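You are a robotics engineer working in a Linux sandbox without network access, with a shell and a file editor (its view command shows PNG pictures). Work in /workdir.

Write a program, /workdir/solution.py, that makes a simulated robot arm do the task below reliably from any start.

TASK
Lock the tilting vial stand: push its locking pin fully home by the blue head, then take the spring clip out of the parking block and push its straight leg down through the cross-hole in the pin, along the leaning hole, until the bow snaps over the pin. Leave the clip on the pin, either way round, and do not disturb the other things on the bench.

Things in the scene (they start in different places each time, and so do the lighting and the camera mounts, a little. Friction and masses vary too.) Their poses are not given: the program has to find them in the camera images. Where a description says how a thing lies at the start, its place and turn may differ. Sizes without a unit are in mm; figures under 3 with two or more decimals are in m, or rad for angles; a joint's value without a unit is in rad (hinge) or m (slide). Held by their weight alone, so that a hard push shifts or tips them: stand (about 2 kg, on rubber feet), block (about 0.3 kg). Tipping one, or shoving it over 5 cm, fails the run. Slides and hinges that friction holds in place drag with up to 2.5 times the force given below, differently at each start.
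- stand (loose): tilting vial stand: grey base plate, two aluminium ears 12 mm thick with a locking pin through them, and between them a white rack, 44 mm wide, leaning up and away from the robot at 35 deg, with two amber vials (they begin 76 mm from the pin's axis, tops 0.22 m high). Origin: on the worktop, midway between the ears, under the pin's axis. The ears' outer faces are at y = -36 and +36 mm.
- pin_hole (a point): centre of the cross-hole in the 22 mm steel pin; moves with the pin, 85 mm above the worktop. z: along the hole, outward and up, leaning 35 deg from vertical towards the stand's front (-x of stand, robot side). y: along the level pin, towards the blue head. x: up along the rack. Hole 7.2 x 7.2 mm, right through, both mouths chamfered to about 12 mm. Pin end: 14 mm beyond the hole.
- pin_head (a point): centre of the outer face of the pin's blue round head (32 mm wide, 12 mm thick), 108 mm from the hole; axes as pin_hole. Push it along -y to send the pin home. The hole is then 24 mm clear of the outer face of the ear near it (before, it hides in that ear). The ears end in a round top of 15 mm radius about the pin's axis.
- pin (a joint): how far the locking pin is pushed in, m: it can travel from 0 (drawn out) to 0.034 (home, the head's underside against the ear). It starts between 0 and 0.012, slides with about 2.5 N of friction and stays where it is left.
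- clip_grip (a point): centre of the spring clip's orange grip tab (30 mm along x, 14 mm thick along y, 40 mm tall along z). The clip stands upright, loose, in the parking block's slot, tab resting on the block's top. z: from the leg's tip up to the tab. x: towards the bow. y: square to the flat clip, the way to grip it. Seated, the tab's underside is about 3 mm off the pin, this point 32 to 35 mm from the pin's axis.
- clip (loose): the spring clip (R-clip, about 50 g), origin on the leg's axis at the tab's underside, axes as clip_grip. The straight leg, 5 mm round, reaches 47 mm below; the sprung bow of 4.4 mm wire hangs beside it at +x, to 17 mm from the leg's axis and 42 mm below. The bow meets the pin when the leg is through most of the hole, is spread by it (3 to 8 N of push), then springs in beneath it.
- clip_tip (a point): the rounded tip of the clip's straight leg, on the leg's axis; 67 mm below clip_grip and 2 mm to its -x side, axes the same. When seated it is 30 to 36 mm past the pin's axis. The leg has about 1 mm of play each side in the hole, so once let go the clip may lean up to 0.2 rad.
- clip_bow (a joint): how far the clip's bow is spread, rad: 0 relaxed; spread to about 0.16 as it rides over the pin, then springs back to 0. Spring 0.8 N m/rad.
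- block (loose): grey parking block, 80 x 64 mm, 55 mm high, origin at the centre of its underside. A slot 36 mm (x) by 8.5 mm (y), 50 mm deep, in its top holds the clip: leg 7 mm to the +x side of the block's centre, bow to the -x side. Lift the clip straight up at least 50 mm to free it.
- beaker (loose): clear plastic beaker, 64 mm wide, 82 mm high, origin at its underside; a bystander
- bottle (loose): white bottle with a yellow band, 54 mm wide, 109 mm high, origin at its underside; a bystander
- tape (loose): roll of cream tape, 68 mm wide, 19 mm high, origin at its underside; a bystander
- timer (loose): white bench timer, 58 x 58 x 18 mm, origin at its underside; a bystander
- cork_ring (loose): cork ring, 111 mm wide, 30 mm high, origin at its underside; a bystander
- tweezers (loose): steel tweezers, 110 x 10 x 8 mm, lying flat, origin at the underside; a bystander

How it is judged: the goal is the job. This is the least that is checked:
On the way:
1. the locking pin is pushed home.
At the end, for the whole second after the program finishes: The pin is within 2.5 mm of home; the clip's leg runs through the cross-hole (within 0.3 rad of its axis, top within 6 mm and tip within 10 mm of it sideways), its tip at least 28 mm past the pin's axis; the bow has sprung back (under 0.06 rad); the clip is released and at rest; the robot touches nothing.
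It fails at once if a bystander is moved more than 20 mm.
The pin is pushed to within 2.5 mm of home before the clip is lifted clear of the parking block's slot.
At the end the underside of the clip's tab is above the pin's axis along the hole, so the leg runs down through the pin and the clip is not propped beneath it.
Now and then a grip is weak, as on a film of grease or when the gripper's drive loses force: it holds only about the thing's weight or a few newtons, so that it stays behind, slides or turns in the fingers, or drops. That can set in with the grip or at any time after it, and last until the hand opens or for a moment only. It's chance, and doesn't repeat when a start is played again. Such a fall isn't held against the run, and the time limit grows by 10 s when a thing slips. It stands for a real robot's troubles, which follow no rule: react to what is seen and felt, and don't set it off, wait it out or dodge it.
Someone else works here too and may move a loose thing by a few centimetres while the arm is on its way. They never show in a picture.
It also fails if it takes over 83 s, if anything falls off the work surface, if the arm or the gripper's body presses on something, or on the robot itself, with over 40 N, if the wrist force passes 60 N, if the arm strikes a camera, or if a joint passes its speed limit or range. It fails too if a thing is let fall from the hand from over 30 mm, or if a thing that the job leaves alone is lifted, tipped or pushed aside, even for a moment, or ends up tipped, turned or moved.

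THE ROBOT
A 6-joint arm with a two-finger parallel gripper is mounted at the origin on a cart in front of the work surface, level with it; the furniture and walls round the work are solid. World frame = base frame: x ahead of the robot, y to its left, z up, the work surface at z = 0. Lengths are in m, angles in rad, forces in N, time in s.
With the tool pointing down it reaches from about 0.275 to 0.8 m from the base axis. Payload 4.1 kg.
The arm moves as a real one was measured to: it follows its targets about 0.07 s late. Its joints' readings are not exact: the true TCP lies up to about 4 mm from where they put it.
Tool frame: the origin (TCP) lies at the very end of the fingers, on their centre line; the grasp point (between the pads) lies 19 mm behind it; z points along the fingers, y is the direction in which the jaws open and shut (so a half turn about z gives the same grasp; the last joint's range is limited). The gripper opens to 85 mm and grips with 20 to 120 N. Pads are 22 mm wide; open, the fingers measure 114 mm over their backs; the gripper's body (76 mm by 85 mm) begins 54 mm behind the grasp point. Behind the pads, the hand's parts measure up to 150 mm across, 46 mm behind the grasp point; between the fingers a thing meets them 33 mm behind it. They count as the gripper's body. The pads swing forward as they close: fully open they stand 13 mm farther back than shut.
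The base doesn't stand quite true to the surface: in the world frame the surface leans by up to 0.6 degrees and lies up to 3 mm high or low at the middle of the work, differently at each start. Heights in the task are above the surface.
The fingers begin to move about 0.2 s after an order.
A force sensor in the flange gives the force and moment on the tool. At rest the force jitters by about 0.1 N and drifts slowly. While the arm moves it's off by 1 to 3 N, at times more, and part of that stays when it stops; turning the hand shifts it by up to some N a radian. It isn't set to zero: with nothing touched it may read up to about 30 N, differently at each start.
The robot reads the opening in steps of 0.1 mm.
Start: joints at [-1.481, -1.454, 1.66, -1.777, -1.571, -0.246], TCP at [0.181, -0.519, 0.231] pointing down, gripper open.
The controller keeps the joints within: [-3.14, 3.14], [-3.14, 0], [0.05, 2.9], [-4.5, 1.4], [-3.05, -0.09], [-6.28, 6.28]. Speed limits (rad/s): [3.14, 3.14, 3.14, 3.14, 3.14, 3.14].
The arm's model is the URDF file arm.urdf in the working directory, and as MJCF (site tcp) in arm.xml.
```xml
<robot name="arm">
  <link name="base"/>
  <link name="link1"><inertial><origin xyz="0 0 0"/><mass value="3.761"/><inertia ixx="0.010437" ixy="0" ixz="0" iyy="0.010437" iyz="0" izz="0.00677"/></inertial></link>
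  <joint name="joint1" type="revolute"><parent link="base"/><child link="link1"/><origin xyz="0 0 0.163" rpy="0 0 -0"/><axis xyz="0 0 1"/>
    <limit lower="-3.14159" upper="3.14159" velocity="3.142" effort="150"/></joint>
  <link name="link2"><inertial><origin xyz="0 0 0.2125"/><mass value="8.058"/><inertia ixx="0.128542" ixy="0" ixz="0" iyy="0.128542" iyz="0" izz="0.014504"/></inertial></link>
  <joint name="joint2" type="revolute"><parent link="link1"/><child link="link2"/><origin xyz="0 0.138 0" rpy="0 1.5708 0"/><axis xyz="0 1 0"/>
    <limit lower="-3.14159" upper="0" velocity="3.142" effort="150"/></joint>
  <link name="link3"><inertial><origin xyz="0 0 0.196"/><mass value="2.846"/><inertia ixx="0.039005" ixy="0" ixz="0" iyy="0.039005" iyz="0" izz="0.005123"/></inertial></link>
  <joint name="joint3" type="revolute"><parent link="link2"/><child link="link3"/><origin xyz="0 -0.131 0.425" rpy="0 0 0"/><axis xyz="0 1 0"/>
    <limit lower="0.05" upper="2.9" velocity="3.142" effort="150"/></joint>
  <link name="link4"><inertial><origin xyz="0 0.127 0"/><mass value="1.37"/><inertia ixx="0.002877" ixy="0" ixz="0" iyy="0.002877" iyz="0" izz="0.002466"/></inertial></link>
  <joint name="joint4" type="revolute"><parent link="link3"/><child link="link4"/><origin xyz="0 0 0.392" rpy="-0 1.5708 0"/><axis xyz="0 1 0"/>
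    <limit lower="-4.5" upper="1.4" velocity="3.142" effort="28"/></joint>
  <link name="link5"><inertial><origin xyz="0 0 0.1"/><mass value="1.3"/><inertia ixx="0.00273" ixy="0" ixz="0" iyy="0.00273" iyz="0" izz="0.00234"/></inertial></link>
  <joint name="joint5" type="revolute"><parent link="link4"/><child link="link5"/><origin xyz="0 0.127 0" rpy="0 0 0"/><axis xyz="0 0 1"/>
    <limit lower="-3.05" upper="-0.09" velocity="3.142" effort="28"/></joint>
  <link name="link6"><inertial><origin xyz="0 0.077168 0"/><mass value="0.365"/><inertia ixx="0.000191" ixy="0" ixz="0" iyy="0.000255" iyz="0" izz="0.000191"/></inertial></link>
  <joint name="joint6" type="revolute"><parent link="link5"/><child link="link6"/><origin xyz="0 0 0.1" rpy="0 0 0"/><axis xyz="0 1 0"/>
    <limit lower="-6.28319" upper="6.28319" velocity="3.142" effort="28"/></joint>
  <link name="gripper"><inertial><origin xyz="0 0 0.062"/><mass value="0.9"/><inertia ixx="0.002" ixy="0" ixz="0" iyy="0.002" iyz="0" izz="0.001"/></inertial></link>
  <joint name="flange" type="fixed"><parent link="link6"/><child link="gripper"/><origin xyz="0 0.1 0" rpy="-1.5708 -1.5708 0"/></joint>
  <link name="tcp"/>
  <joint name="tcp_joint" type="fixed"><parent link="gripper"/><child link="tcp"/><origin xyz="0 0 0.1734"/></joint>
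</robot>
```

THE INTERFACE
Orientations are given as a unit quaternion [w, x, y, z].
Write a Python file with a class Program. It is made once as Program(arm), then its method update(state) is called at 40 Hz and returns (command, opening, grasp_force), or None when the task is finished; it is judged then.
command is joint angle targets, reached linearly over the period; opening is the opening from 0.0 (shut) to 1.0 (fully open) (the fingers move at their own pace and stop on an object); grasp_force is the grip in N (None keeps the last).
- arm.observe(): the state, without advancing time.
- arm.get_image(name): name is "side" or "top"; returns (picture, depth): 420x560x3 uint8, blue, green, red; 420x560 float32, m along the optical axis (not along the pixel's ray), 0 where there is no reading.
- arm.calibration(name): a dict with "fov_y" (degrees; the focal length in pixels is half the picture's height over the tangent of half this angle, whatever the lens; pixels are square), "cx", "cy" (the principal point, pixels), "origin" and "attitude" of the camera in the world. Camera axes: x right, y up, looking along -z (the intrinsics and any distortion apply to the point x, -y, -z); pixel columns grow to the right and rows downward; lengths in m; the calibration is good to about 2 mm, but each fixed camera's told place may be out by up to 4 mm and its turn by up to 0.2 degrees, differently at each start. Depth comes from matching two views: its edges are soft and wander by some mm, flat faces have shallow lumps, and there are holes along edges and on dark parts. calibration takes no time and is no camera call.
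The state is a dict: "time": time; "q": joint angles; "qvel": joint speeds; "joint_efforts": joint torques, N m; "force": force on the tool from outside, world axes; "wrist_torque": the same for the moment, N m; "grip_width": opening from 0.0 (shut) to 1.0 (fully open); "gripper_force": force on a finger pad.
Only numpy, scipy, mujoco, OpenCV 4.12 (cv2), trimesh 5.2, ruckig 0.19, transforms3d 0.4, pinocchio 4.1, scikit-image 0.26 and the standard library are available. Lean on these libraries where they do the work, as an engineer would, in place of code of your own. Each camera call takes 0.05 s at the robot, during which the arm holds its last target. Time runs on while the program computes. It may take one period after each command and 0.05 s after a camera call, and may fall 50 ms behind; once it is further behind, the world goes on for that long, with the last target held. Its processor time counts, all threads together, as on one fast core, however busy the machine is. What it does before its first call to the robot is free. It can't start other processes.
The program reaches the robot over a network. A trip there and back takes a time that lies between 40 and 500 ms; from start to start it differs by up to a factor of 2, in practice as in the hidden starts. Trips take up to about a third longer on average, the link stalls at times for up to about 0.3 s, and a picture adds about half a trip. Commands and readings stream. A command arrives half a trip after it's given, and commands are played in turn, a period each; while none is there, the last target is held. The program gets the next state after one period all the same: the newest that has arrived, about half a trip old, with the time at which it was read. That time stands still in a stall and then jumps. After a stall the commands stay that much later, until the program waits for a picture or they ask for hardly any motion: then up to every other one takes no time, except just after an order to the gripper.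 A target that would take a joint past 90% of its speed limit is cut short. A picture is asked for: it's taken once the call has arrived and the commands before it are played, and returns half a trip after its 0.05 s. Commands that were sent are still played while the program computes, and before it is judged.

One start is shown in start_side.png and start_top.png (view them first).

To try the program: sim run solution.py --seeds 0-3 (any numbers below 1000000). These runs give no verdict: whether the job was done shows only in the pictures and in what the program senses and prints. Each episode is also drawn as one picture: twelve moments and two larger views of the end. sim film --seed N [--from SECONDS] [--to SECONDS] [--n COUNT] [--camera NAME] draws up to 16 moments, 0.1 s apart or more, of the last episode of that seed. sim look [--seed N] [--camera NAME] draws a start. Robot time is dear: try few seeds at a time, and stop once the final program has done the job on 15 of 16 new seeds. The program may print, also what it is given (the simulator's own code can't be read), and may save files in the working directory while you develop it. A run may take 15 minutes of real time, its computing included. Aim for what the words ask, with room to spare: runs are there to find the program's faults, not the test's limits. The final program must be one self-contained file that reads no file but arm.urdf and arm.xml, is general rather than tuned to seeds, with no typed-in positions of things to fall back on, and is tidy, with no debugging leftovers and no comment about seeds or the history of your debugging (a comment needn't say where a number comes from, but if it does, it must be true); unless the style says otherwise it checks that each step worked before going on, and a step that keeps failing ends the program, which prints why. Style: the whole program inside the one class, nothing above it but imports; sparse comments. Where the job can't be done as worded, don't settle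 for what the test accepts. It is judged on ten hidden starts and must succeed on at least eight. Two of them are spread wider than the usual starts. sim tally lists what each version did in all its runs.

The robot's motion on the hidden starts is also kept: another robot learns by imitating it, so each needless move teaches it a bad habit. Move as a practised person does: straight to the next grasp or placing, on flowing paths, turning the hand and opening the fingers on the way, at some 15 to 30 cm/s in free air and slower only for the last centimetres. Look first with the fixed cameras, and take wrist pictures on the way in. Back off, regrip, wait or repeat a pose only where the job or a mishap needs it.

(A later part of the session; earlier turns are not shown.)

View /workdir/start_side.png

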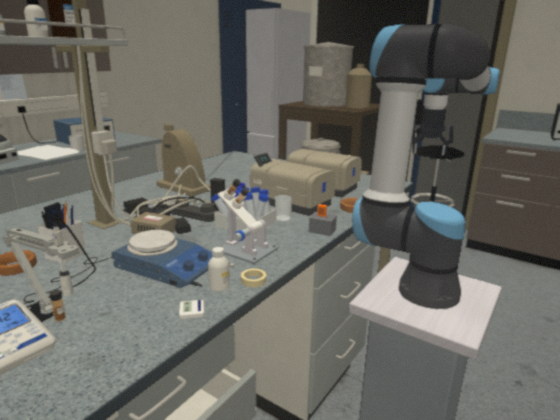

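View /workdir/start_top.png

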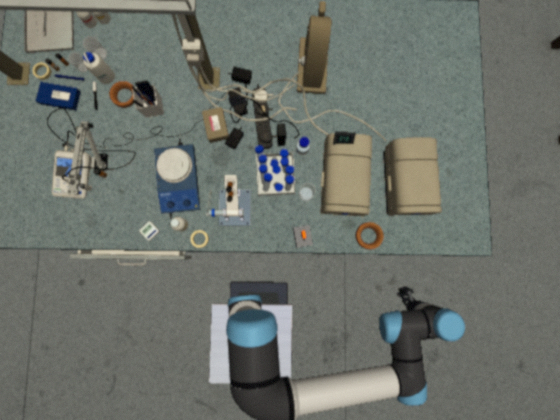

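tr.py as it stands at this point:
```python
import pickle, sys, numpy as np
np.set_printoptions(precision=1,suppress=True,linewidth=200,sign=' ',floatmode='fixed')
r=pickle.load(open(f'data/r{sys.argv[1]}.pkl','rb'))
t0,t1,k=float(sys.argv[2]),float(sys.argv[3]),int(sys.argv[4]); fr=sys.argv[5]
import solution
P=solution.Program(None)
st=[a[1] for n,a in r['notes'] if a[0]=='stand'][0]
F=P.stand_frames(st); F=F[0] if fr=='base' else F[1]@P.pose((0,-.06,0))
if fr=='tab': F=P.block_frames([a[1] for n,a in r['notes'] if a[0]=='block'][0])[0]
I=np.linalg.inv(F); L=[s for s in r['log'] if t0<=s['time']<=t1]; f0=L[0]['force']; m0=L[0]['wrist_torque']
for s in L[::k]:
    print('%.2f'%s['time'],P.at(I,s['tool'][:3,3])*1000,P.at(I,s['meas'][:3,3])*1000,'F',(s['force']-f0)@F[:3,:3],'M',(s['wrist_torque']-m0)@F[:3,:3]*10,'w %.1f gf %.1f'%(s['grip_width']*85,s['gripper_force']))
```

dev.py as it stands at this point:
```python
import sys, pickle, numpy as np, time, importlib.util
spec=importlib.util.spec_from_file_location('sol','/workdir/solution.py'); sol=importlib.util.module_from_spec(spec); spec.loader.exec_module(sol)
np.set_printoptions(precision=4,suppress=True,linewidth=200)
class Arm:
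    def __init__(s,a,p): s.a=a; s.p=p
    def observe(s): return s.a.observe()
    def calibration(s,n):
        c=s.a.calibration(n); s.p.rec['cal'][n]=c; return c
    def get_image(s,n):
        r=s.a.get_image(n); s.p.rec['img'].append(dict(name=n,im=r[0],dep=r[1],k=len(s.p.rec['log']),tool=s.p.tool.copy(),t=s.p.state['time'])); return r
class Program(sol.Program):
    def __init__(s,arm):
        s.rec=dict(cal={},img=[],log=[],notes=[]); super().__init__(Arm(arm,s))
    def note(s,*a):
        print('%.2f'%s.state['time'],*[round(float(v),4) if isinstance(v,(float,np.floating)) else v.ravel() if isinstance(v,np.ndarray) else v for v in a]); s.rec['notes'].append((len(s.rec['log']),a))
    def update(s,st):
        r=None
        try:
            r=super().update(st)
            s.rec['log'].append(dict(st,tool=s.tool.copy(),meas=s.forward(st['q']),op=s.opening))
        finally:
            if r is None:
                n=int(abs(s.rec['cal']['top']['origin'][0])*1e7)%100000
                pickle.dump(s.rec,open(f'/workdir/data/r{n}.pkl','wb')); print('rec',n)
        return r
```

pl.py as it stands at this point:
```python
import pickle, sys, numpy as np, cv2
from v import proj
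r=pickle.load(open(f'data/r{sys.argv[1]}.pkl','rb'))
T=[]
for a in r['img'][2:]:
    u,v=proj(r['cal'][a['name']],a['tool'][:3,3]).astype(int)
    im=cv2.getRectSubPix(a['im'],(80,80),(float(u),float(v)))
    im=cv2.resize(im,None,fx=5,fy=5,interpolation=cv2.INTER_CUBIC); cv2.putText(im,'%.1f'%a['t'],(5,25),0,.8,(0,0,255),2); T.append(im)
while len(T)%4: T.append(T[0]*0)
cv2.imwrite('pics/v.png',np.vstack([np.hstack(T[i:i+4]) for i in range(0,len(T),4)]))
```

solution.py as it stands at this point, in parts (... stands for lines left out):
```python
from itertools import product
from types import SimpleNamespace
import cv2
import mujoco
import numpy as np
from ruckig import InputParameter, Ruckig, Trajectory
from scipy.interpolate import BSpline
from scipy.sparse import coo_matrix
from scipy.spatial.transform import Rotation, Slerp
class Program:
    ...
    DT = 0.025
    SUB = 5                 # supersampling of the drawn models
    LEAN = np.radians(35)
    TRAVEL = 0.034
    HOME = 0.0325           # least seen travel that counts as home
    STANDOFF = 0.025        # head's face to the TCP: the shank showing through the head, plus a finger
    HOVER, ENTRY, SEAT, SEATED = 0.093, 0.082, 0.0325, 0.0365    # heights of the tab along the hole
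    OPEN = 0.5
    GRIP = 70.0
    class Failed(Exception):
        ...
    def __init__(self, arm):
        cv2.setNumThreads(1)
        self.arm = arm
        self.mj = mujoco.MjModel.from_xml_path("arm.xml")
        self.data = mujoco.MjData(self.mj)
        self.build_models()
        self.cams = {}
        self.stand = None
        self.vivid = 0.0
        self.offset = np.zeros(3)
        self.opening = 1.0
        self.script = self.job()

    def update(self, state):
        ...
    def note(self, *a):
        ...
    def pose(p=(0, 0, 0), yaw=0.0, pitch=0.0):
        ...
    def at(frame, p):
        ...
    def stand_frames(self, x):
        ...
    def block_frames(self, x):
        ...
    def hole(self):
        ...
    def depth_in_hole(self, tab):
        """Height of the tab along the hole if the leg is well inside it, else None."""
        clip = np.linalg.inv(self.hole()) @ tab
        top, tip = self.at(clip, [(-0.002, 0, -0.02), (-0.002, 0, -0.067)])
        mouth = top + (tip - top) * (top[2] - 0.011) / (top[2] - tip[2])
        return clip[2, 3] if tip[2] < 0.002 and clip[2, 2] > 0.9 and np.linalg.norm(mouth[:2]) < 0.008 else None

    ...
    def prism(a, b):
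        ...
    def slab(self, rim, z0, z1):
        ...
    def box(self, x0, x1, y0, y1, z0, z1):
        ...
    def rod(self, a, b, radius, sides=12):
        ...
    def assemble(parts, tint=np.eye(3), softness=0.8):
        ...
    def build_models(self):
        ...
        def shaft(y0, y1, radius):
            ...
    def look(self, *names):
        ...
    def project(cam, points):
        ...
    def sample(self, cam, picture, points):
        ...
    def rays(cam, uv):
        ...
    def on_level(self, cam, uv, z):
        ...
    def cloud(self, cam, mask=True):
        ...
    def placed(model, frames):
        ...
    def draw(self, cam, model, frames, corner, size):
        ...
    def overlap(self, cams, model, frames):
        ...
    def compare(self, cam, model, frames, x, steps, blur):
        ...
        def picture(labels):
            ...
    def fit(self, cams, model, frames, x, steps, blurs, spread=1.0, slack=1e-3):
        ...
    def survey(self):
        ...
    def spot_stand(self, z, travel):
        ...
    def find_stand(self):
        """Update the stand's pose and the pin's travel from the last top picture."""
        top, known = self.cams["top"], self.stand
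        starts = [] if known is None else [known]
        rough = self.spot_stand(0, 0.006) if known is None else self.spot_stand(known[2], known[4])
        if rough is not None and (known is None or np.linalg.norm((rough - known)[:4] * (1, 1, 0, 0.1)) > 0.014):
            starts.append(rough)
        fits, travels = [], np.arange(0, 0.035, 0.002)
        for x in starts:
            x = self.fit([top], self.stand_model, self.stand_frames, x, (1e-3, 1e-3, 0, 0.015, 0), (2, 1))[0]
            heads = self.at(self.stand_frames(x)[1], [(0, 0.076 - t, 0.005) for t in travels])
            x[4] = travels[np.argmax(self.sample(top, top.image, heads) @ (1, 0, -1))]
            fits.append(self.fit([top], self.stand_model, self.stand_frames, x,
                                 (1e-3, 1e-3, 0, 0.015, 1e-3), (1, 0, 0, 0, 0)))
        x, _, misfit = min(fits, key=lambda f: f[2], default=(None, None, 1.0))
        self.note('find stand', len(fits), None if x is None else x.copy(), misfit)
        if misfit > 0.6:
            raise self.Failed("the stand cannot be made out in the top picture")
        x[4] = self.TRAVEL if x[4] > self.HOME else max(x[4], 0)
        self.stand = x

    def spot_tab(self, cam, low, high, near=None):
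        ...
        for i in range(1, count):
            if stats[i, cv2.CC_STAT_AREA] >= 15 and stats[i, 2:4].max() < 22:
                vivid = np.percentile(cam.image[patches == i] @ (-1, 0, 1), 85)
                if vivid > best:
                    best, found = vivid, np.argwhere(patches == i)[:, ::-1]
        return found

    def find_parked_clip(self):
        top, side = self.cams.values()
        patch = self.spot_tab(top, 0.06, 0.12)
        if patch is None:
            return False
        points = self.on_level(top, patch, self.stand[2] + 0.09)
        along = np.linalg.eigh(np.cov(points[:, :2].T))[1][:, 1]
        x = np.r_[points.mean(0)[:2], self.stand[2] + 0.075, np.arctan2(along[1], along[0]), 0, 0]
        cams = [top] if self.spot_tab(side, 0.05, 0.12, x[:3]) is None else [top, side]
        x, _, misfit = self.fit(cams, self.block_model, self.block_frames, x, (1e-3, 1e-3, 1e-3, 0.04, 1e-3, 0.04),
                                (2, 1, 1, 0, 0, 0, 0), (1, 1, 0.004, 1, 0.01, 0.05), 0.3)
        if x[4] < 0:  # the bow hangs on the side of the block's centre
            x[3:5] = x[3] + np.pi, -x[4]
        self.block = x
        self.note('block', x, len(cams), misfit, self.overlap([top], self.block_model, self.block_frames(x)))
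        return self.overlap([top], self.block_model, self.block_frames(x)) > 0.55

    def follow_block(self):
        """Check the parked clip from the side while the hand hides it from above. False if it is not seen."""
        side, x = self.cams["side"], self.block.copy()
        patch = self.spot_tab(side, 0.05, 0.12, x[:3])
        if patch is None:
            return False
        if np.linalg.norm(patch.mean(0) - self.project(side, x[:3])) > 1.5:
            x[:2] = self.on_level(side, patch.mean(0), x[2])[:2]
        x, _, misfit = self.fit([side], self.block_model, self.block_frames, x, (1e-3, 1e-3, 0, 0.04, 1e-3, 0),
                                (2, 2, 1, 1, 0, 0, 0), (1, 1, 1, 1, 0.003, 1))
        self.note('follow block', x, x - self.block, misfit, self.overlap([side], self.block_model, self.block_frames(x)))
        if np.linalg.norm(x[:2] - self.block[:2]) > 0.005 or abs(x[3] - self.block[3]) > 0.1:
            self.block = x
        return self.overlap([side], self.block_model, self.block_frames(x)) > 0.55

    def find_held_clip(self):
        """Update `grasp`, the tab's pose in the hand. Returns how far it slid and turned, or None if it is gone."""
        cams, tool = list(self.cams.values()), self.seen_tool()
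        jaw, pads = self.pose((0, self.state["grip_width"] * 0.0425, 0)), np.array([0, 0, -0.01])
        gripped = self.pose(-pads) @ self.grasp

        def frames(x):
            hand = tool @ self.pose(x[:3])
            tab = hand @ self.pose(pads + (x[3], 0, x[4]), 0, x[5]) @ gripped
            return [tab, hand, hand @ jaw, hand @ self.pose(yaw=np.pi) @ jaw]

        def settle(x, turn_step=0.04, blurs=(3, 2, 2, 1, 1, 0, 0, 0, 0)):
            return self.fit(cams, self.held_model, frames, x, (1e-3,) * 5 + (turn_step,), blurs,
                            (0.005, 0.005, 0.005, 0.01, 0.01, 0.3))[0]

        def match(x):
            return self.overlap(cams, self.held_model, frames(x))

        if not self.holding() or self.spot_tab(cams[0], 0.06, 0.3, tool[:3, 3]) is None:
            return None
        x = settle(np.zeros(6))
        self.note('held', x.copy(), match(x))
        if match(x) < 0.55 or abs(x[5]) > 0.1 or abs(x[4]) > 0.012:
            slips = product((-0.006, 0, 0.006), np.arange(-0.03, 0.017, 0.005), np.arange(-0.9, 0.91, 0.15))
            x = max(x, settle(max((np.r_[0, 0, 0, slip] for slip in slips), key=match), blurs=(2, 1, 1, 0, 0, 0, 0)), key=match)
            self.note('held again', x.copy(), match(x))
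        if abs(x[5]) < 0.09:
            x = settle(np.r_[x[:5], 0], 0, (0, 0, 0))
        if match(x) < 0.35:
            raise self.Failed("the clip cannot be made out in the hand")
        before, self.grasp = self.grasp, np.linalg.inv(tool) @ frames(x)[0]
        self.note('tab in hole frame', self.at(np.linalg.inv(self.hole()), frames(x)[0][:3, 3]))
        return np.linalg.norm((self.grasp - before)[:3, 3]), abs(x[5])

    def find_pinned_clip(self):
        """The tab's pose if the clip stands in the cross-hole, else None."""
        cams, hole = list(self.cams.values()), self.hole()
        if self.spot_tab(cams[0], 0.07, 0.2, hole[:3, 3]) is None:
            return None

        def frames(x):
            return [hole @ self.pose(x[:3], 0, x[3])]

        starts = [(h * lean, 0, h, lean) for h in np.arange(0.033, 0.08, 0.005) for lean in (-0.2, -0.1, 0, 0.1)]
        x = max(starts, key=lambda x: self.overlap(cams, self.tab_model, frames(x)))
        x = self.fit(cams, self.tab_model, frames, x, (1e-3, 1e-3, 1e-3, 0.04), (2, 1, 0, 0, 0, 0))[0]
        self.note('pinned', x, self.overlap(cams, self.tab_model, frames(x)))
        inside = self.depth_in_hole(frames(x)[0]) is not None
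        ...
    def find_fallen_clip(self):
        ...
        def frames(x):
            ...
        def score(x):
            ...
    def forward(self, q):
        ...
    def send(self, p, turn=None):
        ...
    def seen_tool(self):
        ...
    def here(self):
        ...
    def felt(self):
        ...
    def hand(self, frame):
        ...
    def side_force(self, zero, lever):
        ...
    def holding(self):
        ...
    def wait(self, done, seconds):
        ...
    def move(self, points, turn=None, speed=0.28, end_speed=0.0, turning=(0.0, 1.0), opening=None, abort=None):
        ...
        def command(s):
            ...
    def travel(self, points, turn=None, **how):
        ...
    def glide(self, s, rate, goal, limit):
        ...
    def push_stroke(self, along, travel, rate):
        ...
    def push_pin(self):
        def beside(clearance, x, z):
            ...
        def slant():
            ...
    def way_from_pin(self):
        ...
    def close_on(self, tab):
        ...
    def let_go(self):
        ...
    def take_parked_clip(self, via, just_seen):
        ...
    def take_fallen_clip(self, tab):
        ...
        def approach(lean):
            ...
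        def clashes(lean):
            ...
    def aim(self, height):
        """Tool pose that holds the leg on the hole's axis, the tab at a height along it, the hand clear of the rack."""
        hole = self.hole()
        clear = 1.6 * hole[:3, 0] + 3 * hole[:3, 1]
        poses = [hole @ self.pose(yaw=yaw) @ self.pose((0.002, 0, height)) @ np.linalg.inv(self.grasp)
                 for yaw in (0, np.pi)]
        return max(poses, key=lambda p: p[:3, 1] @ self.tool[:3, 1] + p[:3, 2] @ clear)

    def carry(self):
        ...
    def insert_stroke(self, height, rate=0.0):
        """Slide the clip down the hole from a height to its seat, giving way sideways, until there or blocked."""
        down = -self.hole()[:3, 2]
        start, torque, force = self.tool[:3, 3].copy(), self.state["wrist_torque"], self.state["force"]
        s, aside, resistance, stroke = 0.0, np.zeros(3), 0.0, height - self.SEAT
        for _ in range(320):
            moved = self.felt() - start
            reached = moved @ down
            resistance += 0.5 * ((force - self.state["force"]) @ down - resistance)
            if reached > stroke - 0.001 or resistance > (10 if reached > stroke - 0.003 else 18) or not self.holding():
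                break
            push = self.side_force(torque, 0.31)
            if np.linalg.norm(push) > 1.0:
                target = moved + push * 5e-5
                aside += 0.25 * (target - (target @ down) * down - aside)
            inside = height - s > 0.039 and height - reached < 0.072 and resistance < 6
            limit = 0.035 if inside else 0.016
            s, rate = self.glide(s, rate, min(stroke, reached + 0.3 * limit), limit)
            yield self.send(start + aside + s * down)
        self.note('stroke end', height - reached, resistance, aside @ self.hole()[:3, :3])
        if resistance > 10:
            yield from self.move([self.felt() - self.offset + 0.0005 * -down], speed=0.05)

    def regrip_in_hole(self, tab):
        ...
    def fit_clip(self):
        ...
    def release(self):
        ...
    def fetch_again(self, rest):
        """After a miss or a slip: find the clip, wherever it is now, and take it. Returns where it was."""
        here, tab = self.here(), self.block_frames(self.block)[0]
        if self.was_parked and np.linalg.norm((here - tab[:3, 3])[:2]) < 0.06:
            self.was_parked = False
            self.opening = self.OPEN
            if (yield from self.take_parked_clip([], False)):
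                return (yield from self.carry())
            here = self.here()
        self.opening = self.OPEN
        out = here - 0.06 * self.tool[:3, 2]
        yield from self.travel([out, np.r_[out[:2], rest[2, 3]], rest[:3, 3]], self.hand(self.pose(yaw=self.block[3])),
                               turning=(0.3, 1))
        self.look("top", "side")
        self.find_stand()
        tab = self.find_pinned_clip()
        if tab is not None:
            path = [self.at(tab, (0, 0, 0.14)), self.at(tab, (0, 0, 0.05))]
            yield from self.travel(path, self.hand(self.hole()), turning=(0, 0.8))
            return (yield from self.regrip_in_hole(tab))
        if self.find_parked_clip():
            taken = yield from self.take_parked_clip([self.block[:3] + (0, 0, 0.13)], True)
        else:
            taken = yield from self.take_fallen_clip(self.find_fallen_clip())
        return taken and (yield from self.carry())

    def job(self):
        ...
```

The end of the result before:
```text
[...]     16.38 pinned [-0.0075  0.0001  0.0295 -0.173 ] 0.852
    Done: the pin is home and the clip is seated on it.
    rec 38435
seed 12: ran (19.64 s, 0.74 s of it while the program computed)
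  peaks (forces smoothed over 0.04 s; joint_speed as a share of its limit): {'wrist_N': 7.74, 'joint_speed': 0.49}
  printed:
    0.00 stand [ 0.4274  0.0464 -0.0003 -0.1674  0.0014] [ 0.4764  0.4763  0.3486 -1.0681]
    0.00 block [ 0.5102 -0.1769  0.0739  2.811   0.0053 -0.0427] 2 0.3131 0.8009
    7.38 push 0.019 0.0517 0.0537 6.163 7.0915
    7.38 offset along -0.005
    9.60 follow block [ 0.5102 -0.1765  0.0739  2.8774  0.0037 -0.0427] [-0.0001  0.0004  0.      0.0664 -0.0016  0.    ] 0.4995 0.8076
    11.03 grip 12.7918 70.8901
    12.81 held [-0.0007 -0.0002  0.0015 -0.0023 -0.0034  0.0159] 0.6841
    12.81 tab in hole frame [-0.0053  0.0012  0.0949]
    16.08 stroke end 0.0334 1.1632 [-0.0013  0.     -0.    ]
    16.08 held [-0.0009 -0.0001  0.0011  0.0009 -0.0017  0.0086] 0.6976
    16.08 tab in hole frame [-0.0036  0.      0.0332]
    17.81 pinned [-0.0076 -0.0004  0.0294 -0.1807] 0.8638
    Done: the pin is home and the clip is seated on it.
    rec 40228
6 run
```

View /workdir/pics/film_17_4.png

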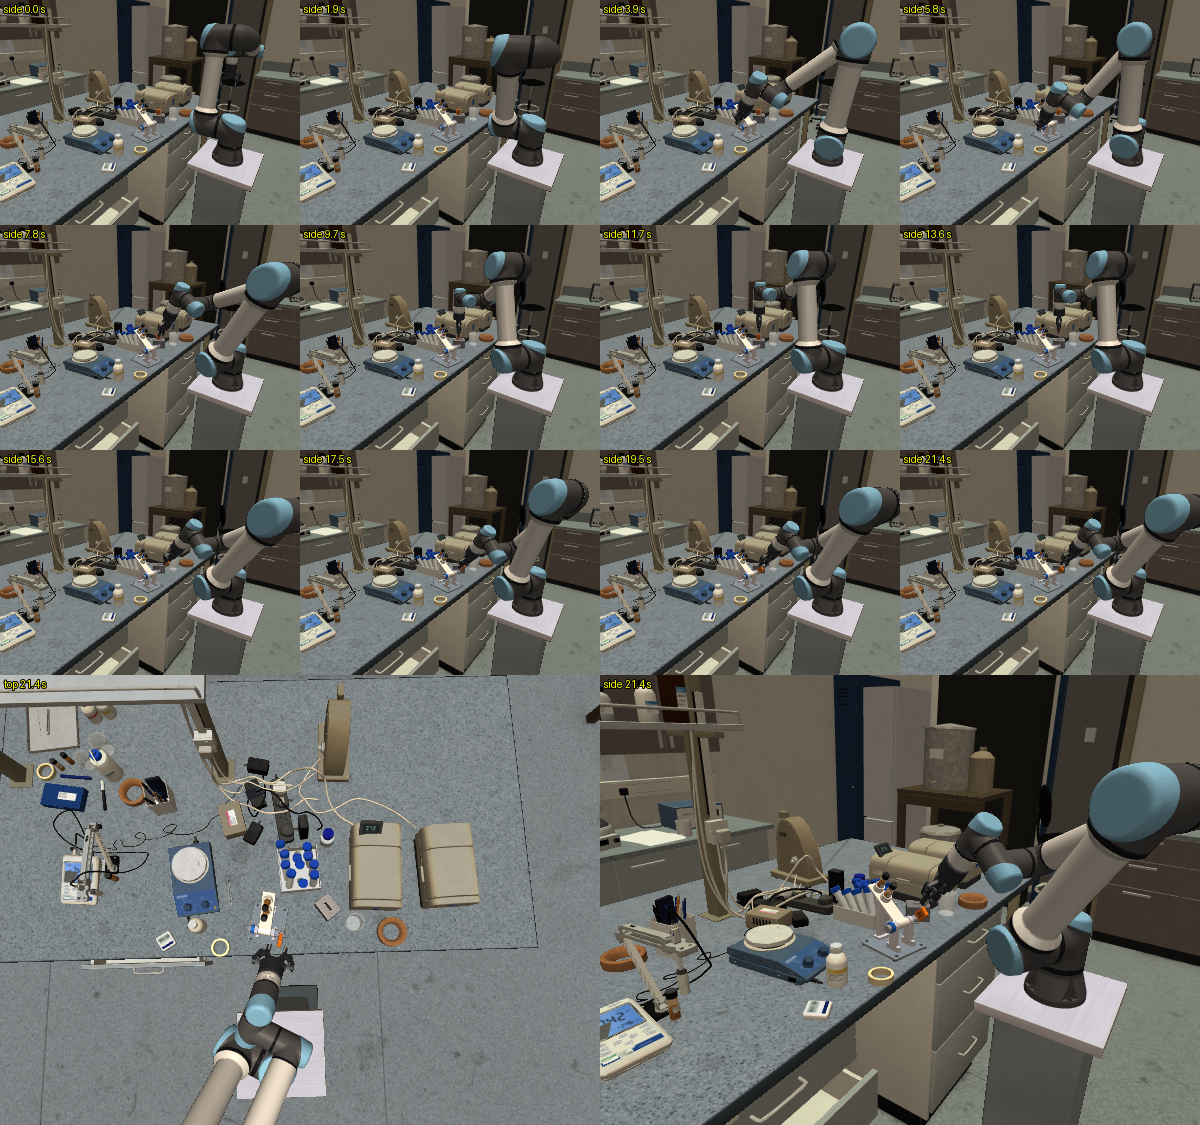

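```bash
cd /workdir; python - <<'E'
s=open('solution.py').read()
def rep(a,b):
    global s
    assert s.count(a)==1,(s.count(a),a); s=s.replace(a,b)
rep('''        def frames(x):
            return [hole @ self.pose(x[:3], 0, x[3])]
''','''        def frames(x):
            return [hole @ self.pose(x[:3], 0, x[3]) @ self.pose(yaw=self.way_round)]
''')
rep('''        poses = [hole @ self.pose(yaw=yaw) @ self.pose((0.002, 0, height)) @ np.linalg.inv(self.grasp)
                 for yaw in (0, np.pi)]
        return max(poses, key=lambda p: p[:3, 1] @ self.tool[:3, 1] + p[:3, 2] @ clear)
''','''        poses = {yaw: hole @ self.pose(yaw=yaw) @ self.pose((0.002, 0, height)) @ np.linalg.inv(self.grasp)
                 for yaw in (0, np.pi)}
        self.way_round = max(poses, key=lambda k: poses[k][:3, 1] @ self.tool[:3, 1] + poses[k][:3, 2] @ clear)
        return poses[self.way_round]
''')
rep("        self.vivid = 0.0\n","        self.vivid = 0.0\n        self.way_round = 0.0\n")
rep("np.linalg.norm(mouth[:2]) < 0.008","np.linalg.norm(mouth[:2]) < 0.009")
rep('''    def find_parked_clip(self):
        top, side = self.cams.values()
        patch = self.spot_tab(top, 0.06, 0.12)
''','''    def find_parked_clip(self, near=None):
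        """Update `block` from both pictures. False if no clip stands in it."""
        top, side = self.cams.values()
        patch = self.spot_tab(top, 0.06, 0.12, near)
''')
rep('''        self.block = x
        self.note('block', x, len(cams), misfit, self.overlap([top], self.block_model, self.block_frames(x)))
        return self.overlap([top], self.block_model, self.block_frames(x)) > 0.55
''','''        self.note('block', x, len(cams), misfit, [self.overlap([cam], self.block_model, self.block_frames(x)) for cam in cams])
        if min(self.overlap([cam], self.block_model, self.block_frames(x)) for cam in cams[:1]) < 0.5:
            return False
        if near is not None and np.linalg.norm(x[:3] - self.hole()[:3, 3]) < 0.07:
            return False
        self.block = x
        return True
''')
rep('''        if np.linalg.norm(x[:2] - self.block[:2]) > 0.005 or abs(x[3] - self.block[3]) > 0.1:
            self.block = x
        return self.overlap([side], self.block_model, self.block_frames(x)) > 0.55
''','''        moved = np.linalg.norm(x[:2] - self.block[:2])
        if moved > 0.065 or self.overlap([side], self.block_model, self.block_frames(x)) < 0.5:
            return False
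        if moved > 0.005 or abs(x[3] - self.block[3]) > 0.1:
            self.block = x
        return True
''')
rep("        if self.find_parked_clip():\n            taken","        if self.find_parked_clip(self.block[:3]):\n            taken")
rep("if match(x) < 0.55 or","if match(x) < 0.48 or")
open('solution.py','w').write(s)
E
cat > ent.py <<'E'
import pickle, sys, numpy as np, solution
P=solution.Program(None); np.set_printoptions(precision=1,suppress=True,sign=' ',floatmode='fixed')
for n in sys.argv[1:]:
    r=pickle.load(open(f'data/r{n}.pkl','rb')); N=r['notes']
    e=[k for k,a in N if a[0]=='stroke end']
    if not e: continue
    k1=e[0]; k0=[k for k,a in N if a[0]=='tab in hole frame' and k<k1][-1]
    P.stand=[a[1] for k,a in N if a[0]=='find stand' and k<=k0][-1]; H=P.hole()[:3,:3]
    L=r['log'][k0+18:k1]; z=np.array([(s['meas'][:3,3]-L[-1]['meas'][:3,3])@H[:,2] for s in L])*1000+33.3
    F=np.array([np.cross(s['wrist_torque']-L[0]['wrist_torque'],s['tool'][:3,2])/.31@H for s in L]); A=np.array([(s['force']-L[0]['force'])@H[:,2] for s in L])
    pk=lambda v: v[np.abs(v).argmax()]; m=z>58
    ts=np.array([s['time'] for s in r['log']])
    print(n,'entry Fx %.1f Fy %.1f ax %.1f | later Fx %.1f Fy %.1f ax %.1f'%(pk(F[m,0]),pk(F[m,1]),pk(A[m]),pk(F[~m,0]),pk(F[~m,1]),pk(A[~m])),'dur %.1f'%(L[-1]['time']-L[0]['time']),'min gf %.0f'%min(s['gripper_force'] for s in L))
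E
python ent.py 74890 15629 62683 50645 63651 12833 12657 96493 38435 40228;  python tr.py 50645 10.6 11.5 2 tab
cat > drop.py <<'E'
import sys; sys.path.insert(0,'/workdir')
import dev, numpy as np
class Program(dev.Program):
    carries=0; t0=None
    def carry(s):
        s.carries+=1
        if s.carries==1: s.t0=len(s.rec['log'])
        return (yield from super().carry())
    def update(s,st):
        r=super().update(st)
        if r is not None and s.t0 is not None:
            k=len(s.rec['log'])-s.t0; at=22+int(abs(s.rec['cal']['top']['origin'][0])*1e7)%17
            if at<=k<at+6: r=(r[0],.26,r[2])
        return r
E
sim run drop.py --seeds 7-10 | grep -v "find stand"
```

```text
10.61 [ 1.0  2.0 -3.0] [ 1.0  2.0 -3.0] F [ 0.0  0.0  0.0] M [ 0.0  0.0  0.0] w 18.1 gf 0.0
10.65 [ 1.0  2.0 -3.0] [ 1.0  2.0 -3.0] F [ 0.7 -1.0  6.1] M [-4.6 -1.8 -0.0] w 12.9 gf 70.8
10.71 [ 1.0  2.0 -2.6] [ 0.9  2.1 -2.9] F [ 0.2 -0.1  2.1] M [-0.2 -0.1 -0.2] w 12.8 gf 69.1
10.76 [ 1.0  2.0 -1.4] [ 0.9  2.0 -2.9] F [ 0.4 -0.2  2.0] M [-0.2 -0.1 -0.2] w 12.8 gf 69.1
10.81 [ 1.0  2.0  1.5] [ 0.9  2.1 -2.9] F [ 0.3 -0.3  2.0] M [-0.2 -0.2 -0.1] w 12.8 gf 69.1
10.86 [ 1.0  2.0  6.0] [ 0.9  2.0 -2.9] F [ 0.0  0.1  0.9] M [ 0.5  0.3 -0.2] w 12.8 gf 69.1
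10.91 [  1.0   2.0  12.3] [ 1.0  1.9 -2.6] F [ 0.8 -0.1 -0.5] M [-0.0 -0.2 -0.3] w 13.4 gf 34.8
10.96 [  1.0   2.0  20.4] [ 1.1  1.8 -1.6] F [ 0.5 -0.5 -1.2] M [-0.3  0.1 -0.2] w 13.9 gf 7.5
11.00 [  1.0   2.0  30.3] [ 1.1  1.8  0.4] F [-0.4 -0.1 -0.8] M [-0.2  0.2  0.1] w 13.9 gf 4.6
11.06 [  1.0   2.0  41.8] [ 1.1  1.7  5.1] F [ 0.3 -0.5 -1.5] M [-0.2  0.1  0.1] w 13.9 gf 3.6
11.11 [  1.0   2.0  54.5] [  1.1   1.7  11.1] F [ 0.1 -0.6 -0.5] M [-0.4  0.1 -0.1] w 13.9 gf 2.9
11.15 [  1.0   2.0  67.8] [  1.1   1.7  17.5] F [-2.3 -0.3 -1.5] M [-0.6  0.4  0.1] w 13.9 gf 2.4
11.21 [  1.0   2.0  81.2] [  1.1   1.8  28.4] F [-1.0  0.7 -1.2] M [-0.3  0.3  0.3] w 12.7 gf 0.0
11.26 [ 0.0 -1.5 93.7] [  1.1   1.8  39.6] F [-0.5  0.2 -2.4] M [-0.5  0.5  0.2] w 4.6 gf 0.0
11.31 [ -2.2  -9.5 100.1] [  1.0   1.9  52.1] F [-0.6 -0.1 -1.8] M [-0.6  0.4 -0.2] w 0.2 gf 0.0
11.36 [ -3.9 -15.4 103.1] [  1.0   2.0  65.4] F [ 0.5 -0.4 -0.8] M [-0.3 -0.0 -0.2] w 0.0 gf 0.0
11.41 [ -4.6 -18.2 104.2] [  0.8   1.8  78.8] F [ 0.0  1.0  0.2] M [ 1.8  0.0  0.2] w 0.0 gf 0.0
11.46 [ -4.7 -18.3 104.2] [-0.1 -1.0 91.1] F [ 0.1  1.0  3.7] M [ 2.8 -0.2  0.1] w 0.0 gf 0.0
seed 7: stopped at 20.82 s: the force at the wrist passed 60 N (20.82 s, 0.7 s of it while the program computed)
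  peaks (forces smoothed over 0.04 s; joint_speed as a share of its limit): {'wrist_N': 63.7, 'joint_speed': 0.54}
  printed:
    0.00 stand [ 0.6034  0.1124  0.0009 -0.1485  0.0048] [ 0.7789 -0.5388 -0.5149 -0.7659]
    0.00 block [ 0.425  -0.1279  0.0713 -2.6542  0.005   0.0087] 2 0.1928 [np.float32(0.8045114), np.float32(0.8215753)]
    7.08 push 0.0167 0.0459 0.0468 3.1213 4.3071
    7.08 offset along -0.0027
    9.32 follow block [ 0.4257 -0.1279  0.0713 -2.6549  0.0054  0.0087] [ 0.0007 -0.      0.     -0.0007  0.0004  0.    ] 0.2391 0.7941
    10.69 grip 12.7918 69.5194
    12.37 aborted
    15.52 fallen [ 0.3656 -0.0142  0.0119  2.8807  0.    ] 1.0591 0.8141
    15.52 fallen [ 0.3666 -0.0158  0.0146  2.3144  1.5708] 0.8078 0.6599
    15.52 fallen [ 0.3656 -0.0142  0.0118  2.8795  3.1416] 1.0101 0.8105
    15.52 fallen [ 0.3666 -0.0158  0.0147  2.3084  4.7124] 0.8128 0.6604
    15.52 lean 0.4363 [np.int64(776), np.int64(484), np.int64(0), np.int64(0)]
    20.38 floor 0.0111 [-0.0004 -0.0027  0.0036]
    20.48 aborted
seed 8: ran (15.56 s, 0.33 s of it while the program computed)
  peaks (forces smoothed over 0.04 s; joint_speed as a share of its limit): {'wrist_N': 10.59, 'joint_speed': 0.49}
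  printed:
    0.00 stand [ 0.4359  0.0277 -0.0007  0.2427  0.0024] [ 0.1304 -0.2186  0.1036 -0.8493]
    0.00 block [ 0.4439 -0.1676  0.0722 -2.6233  0.0049 -0.0095] 2 0.1731 [np.float32(0.813198), np.float32(0.8067285)]
    6.41 push 0.0138 0.0455 0.0463 5.8571 6.8289
    6.41 offset along 0.0002
    8.36 follow block [ 0.4458 -0.1694  0.0722 -2.6208  0.0053 -0.0095] [ 0.0018 -0.0017  0.      0.0025  0.0004  0.    ] 0.1748 0.8972
    9.73 grip 12.7918 70.9103
    11.21 aborted
    Stopped: the clip is nowhere to be seen
    rec 12833
seed 9: ran (17.03 s, 0.46 s of it while the program computed)
  peaks (forces smoothed over 0.04 s; joint_speed as a share of its limit): {'wrist_N': 7.51, 'joint_speed': 0.38}; upsets: ['stand was moved 22 mm at 4.2 s']
  printed:
    0.00 stand [ 0.5671  0.1061 -0.0045 -0.1397  0.0036] [1.1375 0.0871 1.528  0.4982]
    0.00 block [ 0.447  -0.286   0.0704  2.9135  0.0048  0.0032] 2 0.2021 [np.float32(0.7106263), np.float32(0.7387033)]
    7.22 push 0.0211 0.0514 0.0525 3.3358 4.3748
    7.22 offset along -0.0071
    9.85 follow block [ 0.4493 -0.2868  0.0704  2.9003  0.0042  0.0032] [ 0.0023 -0.0008  0.     -0.0133 -0.0006  0.    ] 0.2622 0.83
    11.21 grip 12.9102 69.0926
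    12.71 aborted
    Stopped: the clip is nowhere to be seen
    rec 12657
seed 10: ran (15.69 s, 0.3 s of it while the program computed)
  peaks (forces smoothed over 0.04 s; joint_speed as a share of its limit): {'wrist_N': 7.2, 'joint_speed': 0.4}
  printed:
    0.00 stand [ 0.4587 -0.0032 -0.0011 -0.2251  0.007 ] [ 0.4552  0.4961  0.3913 -0.0358]
    0.00 block [ 0.4494 -0.3104  0.0717  2.9201  0.0062  0.0052] 2 0.1615 [np.float32(0.8013436), np.float32(0.84293836)]
    6.40 push 0.0185 0.0456 0.0469 5.1664 6.2089
    6.40 offset along -0.0045
    8.80 follow block [ 0.4495 -0.3101  0.0717  2.9134  0.006   0.0052] [ 0.0001  0.0003  0.     -0.0067 -0.0002  0.    ] 0.1646 0.8629
    10.16 grip 12.9102 68.8678
    11.61 aborted
    Stopped: the clip is nowhere to be seen
    rec 96493
seed 7 drawn, picture: /workdir/pics/film_27_7.png
seed 8 drawn, picture: /workdir/pics/film_27_8.png
seed 9 drawn, picture: /workdir/pics/film_27_9.png
seed 10 drawn, picture: /workdir/pics/film_27_10.png
4 run
Traceback (most recent call last):
  File "/workdir/ent.py", line 8, in <module>
    P.stand=[a[1] for k,a in N if a[0]=='find stand' and k<=k0][-1]; H=P.hole()[:3,:3]
                                                                       ~~~~~~^^
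  File "/workdir/solution.py", line 81, in hole
    return self.stand_frames(self.stand)[2] @ self.pose((0, -0.026, 0))
           ~~~~~~~~~~~~~~~~~^^^^^^^^^^^^
  File "/workdir/solution.py", line 71, in stand_frames
    base = self.pose(x[:3], x[3])
                     ~^^^^
TypeError: 'int' object is not subscriptable
```

```bash
cd /workdir; cat > last.py <<'E'
import pickle, sys, numpy as np, cv2
R=[]
for n in sys.argv[1:]:
    r=pickle.load(open(f'data/r{n}.pkl','rb'))
    t=[a for a in r['img'] if a['name']=='top'][-1]['im'][170:290,200:380]; s=[a for a in r['img'] if a['name']=='side'][-1]['im'][170:290,200:380]
    R.append(cv2.resize(np.hstack([t,s]),None,fx=4,fy=4,interpolation=cv2.INTER_CUBIC))
cv2.imwrite('pics/v.png',np.vstack(R))
E
python last.py 12833 12657 96493; sed -i "s/P.stand=\[a\[1\] for/P.stand=[a[2] for/" ent.py; python ent.py 74890 15629 62683 50645  38435 40228
```

View /workdir/pics/v.png

View /workdir/pics/film_27_7.png

```text
74890 entry Fx 0.3 Fy -0.1 ax -2.0 | later Fx 1.6 Fy 0.1 ax -2.1 dur 2.2 min gf 69
15629 entry Fx -0.3 Fy -0.2 ax 2.2 | later Fx -0.6 Fy -0.1 ax 3.7 dur 2.1 min gf 13
62683 entry Fx -1.0 Fy -0.3 ax 1.4 | later Fx -3.0 Fy -0.3 ax 2.6 dur 2.3 min gf 69
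50645 entry Fx -1.4 Fy 0.2 ax -1.5 | later Fx -3.0 Fy 0.2 ax 2.5 dur 3.0 min gf 69
38435 entry Fx -1.1 Fy -0.1 ax 1.8 | later Fx -3.3 Fy 0.2 ax 2.8 dur 2.1 min gf 69
40228 entry Fx -1.1 Fy 0.2 ax 0.8 | later Fx -3.8 Fy -0.5 ax 2.2 dur 2.2 min gf 69
```

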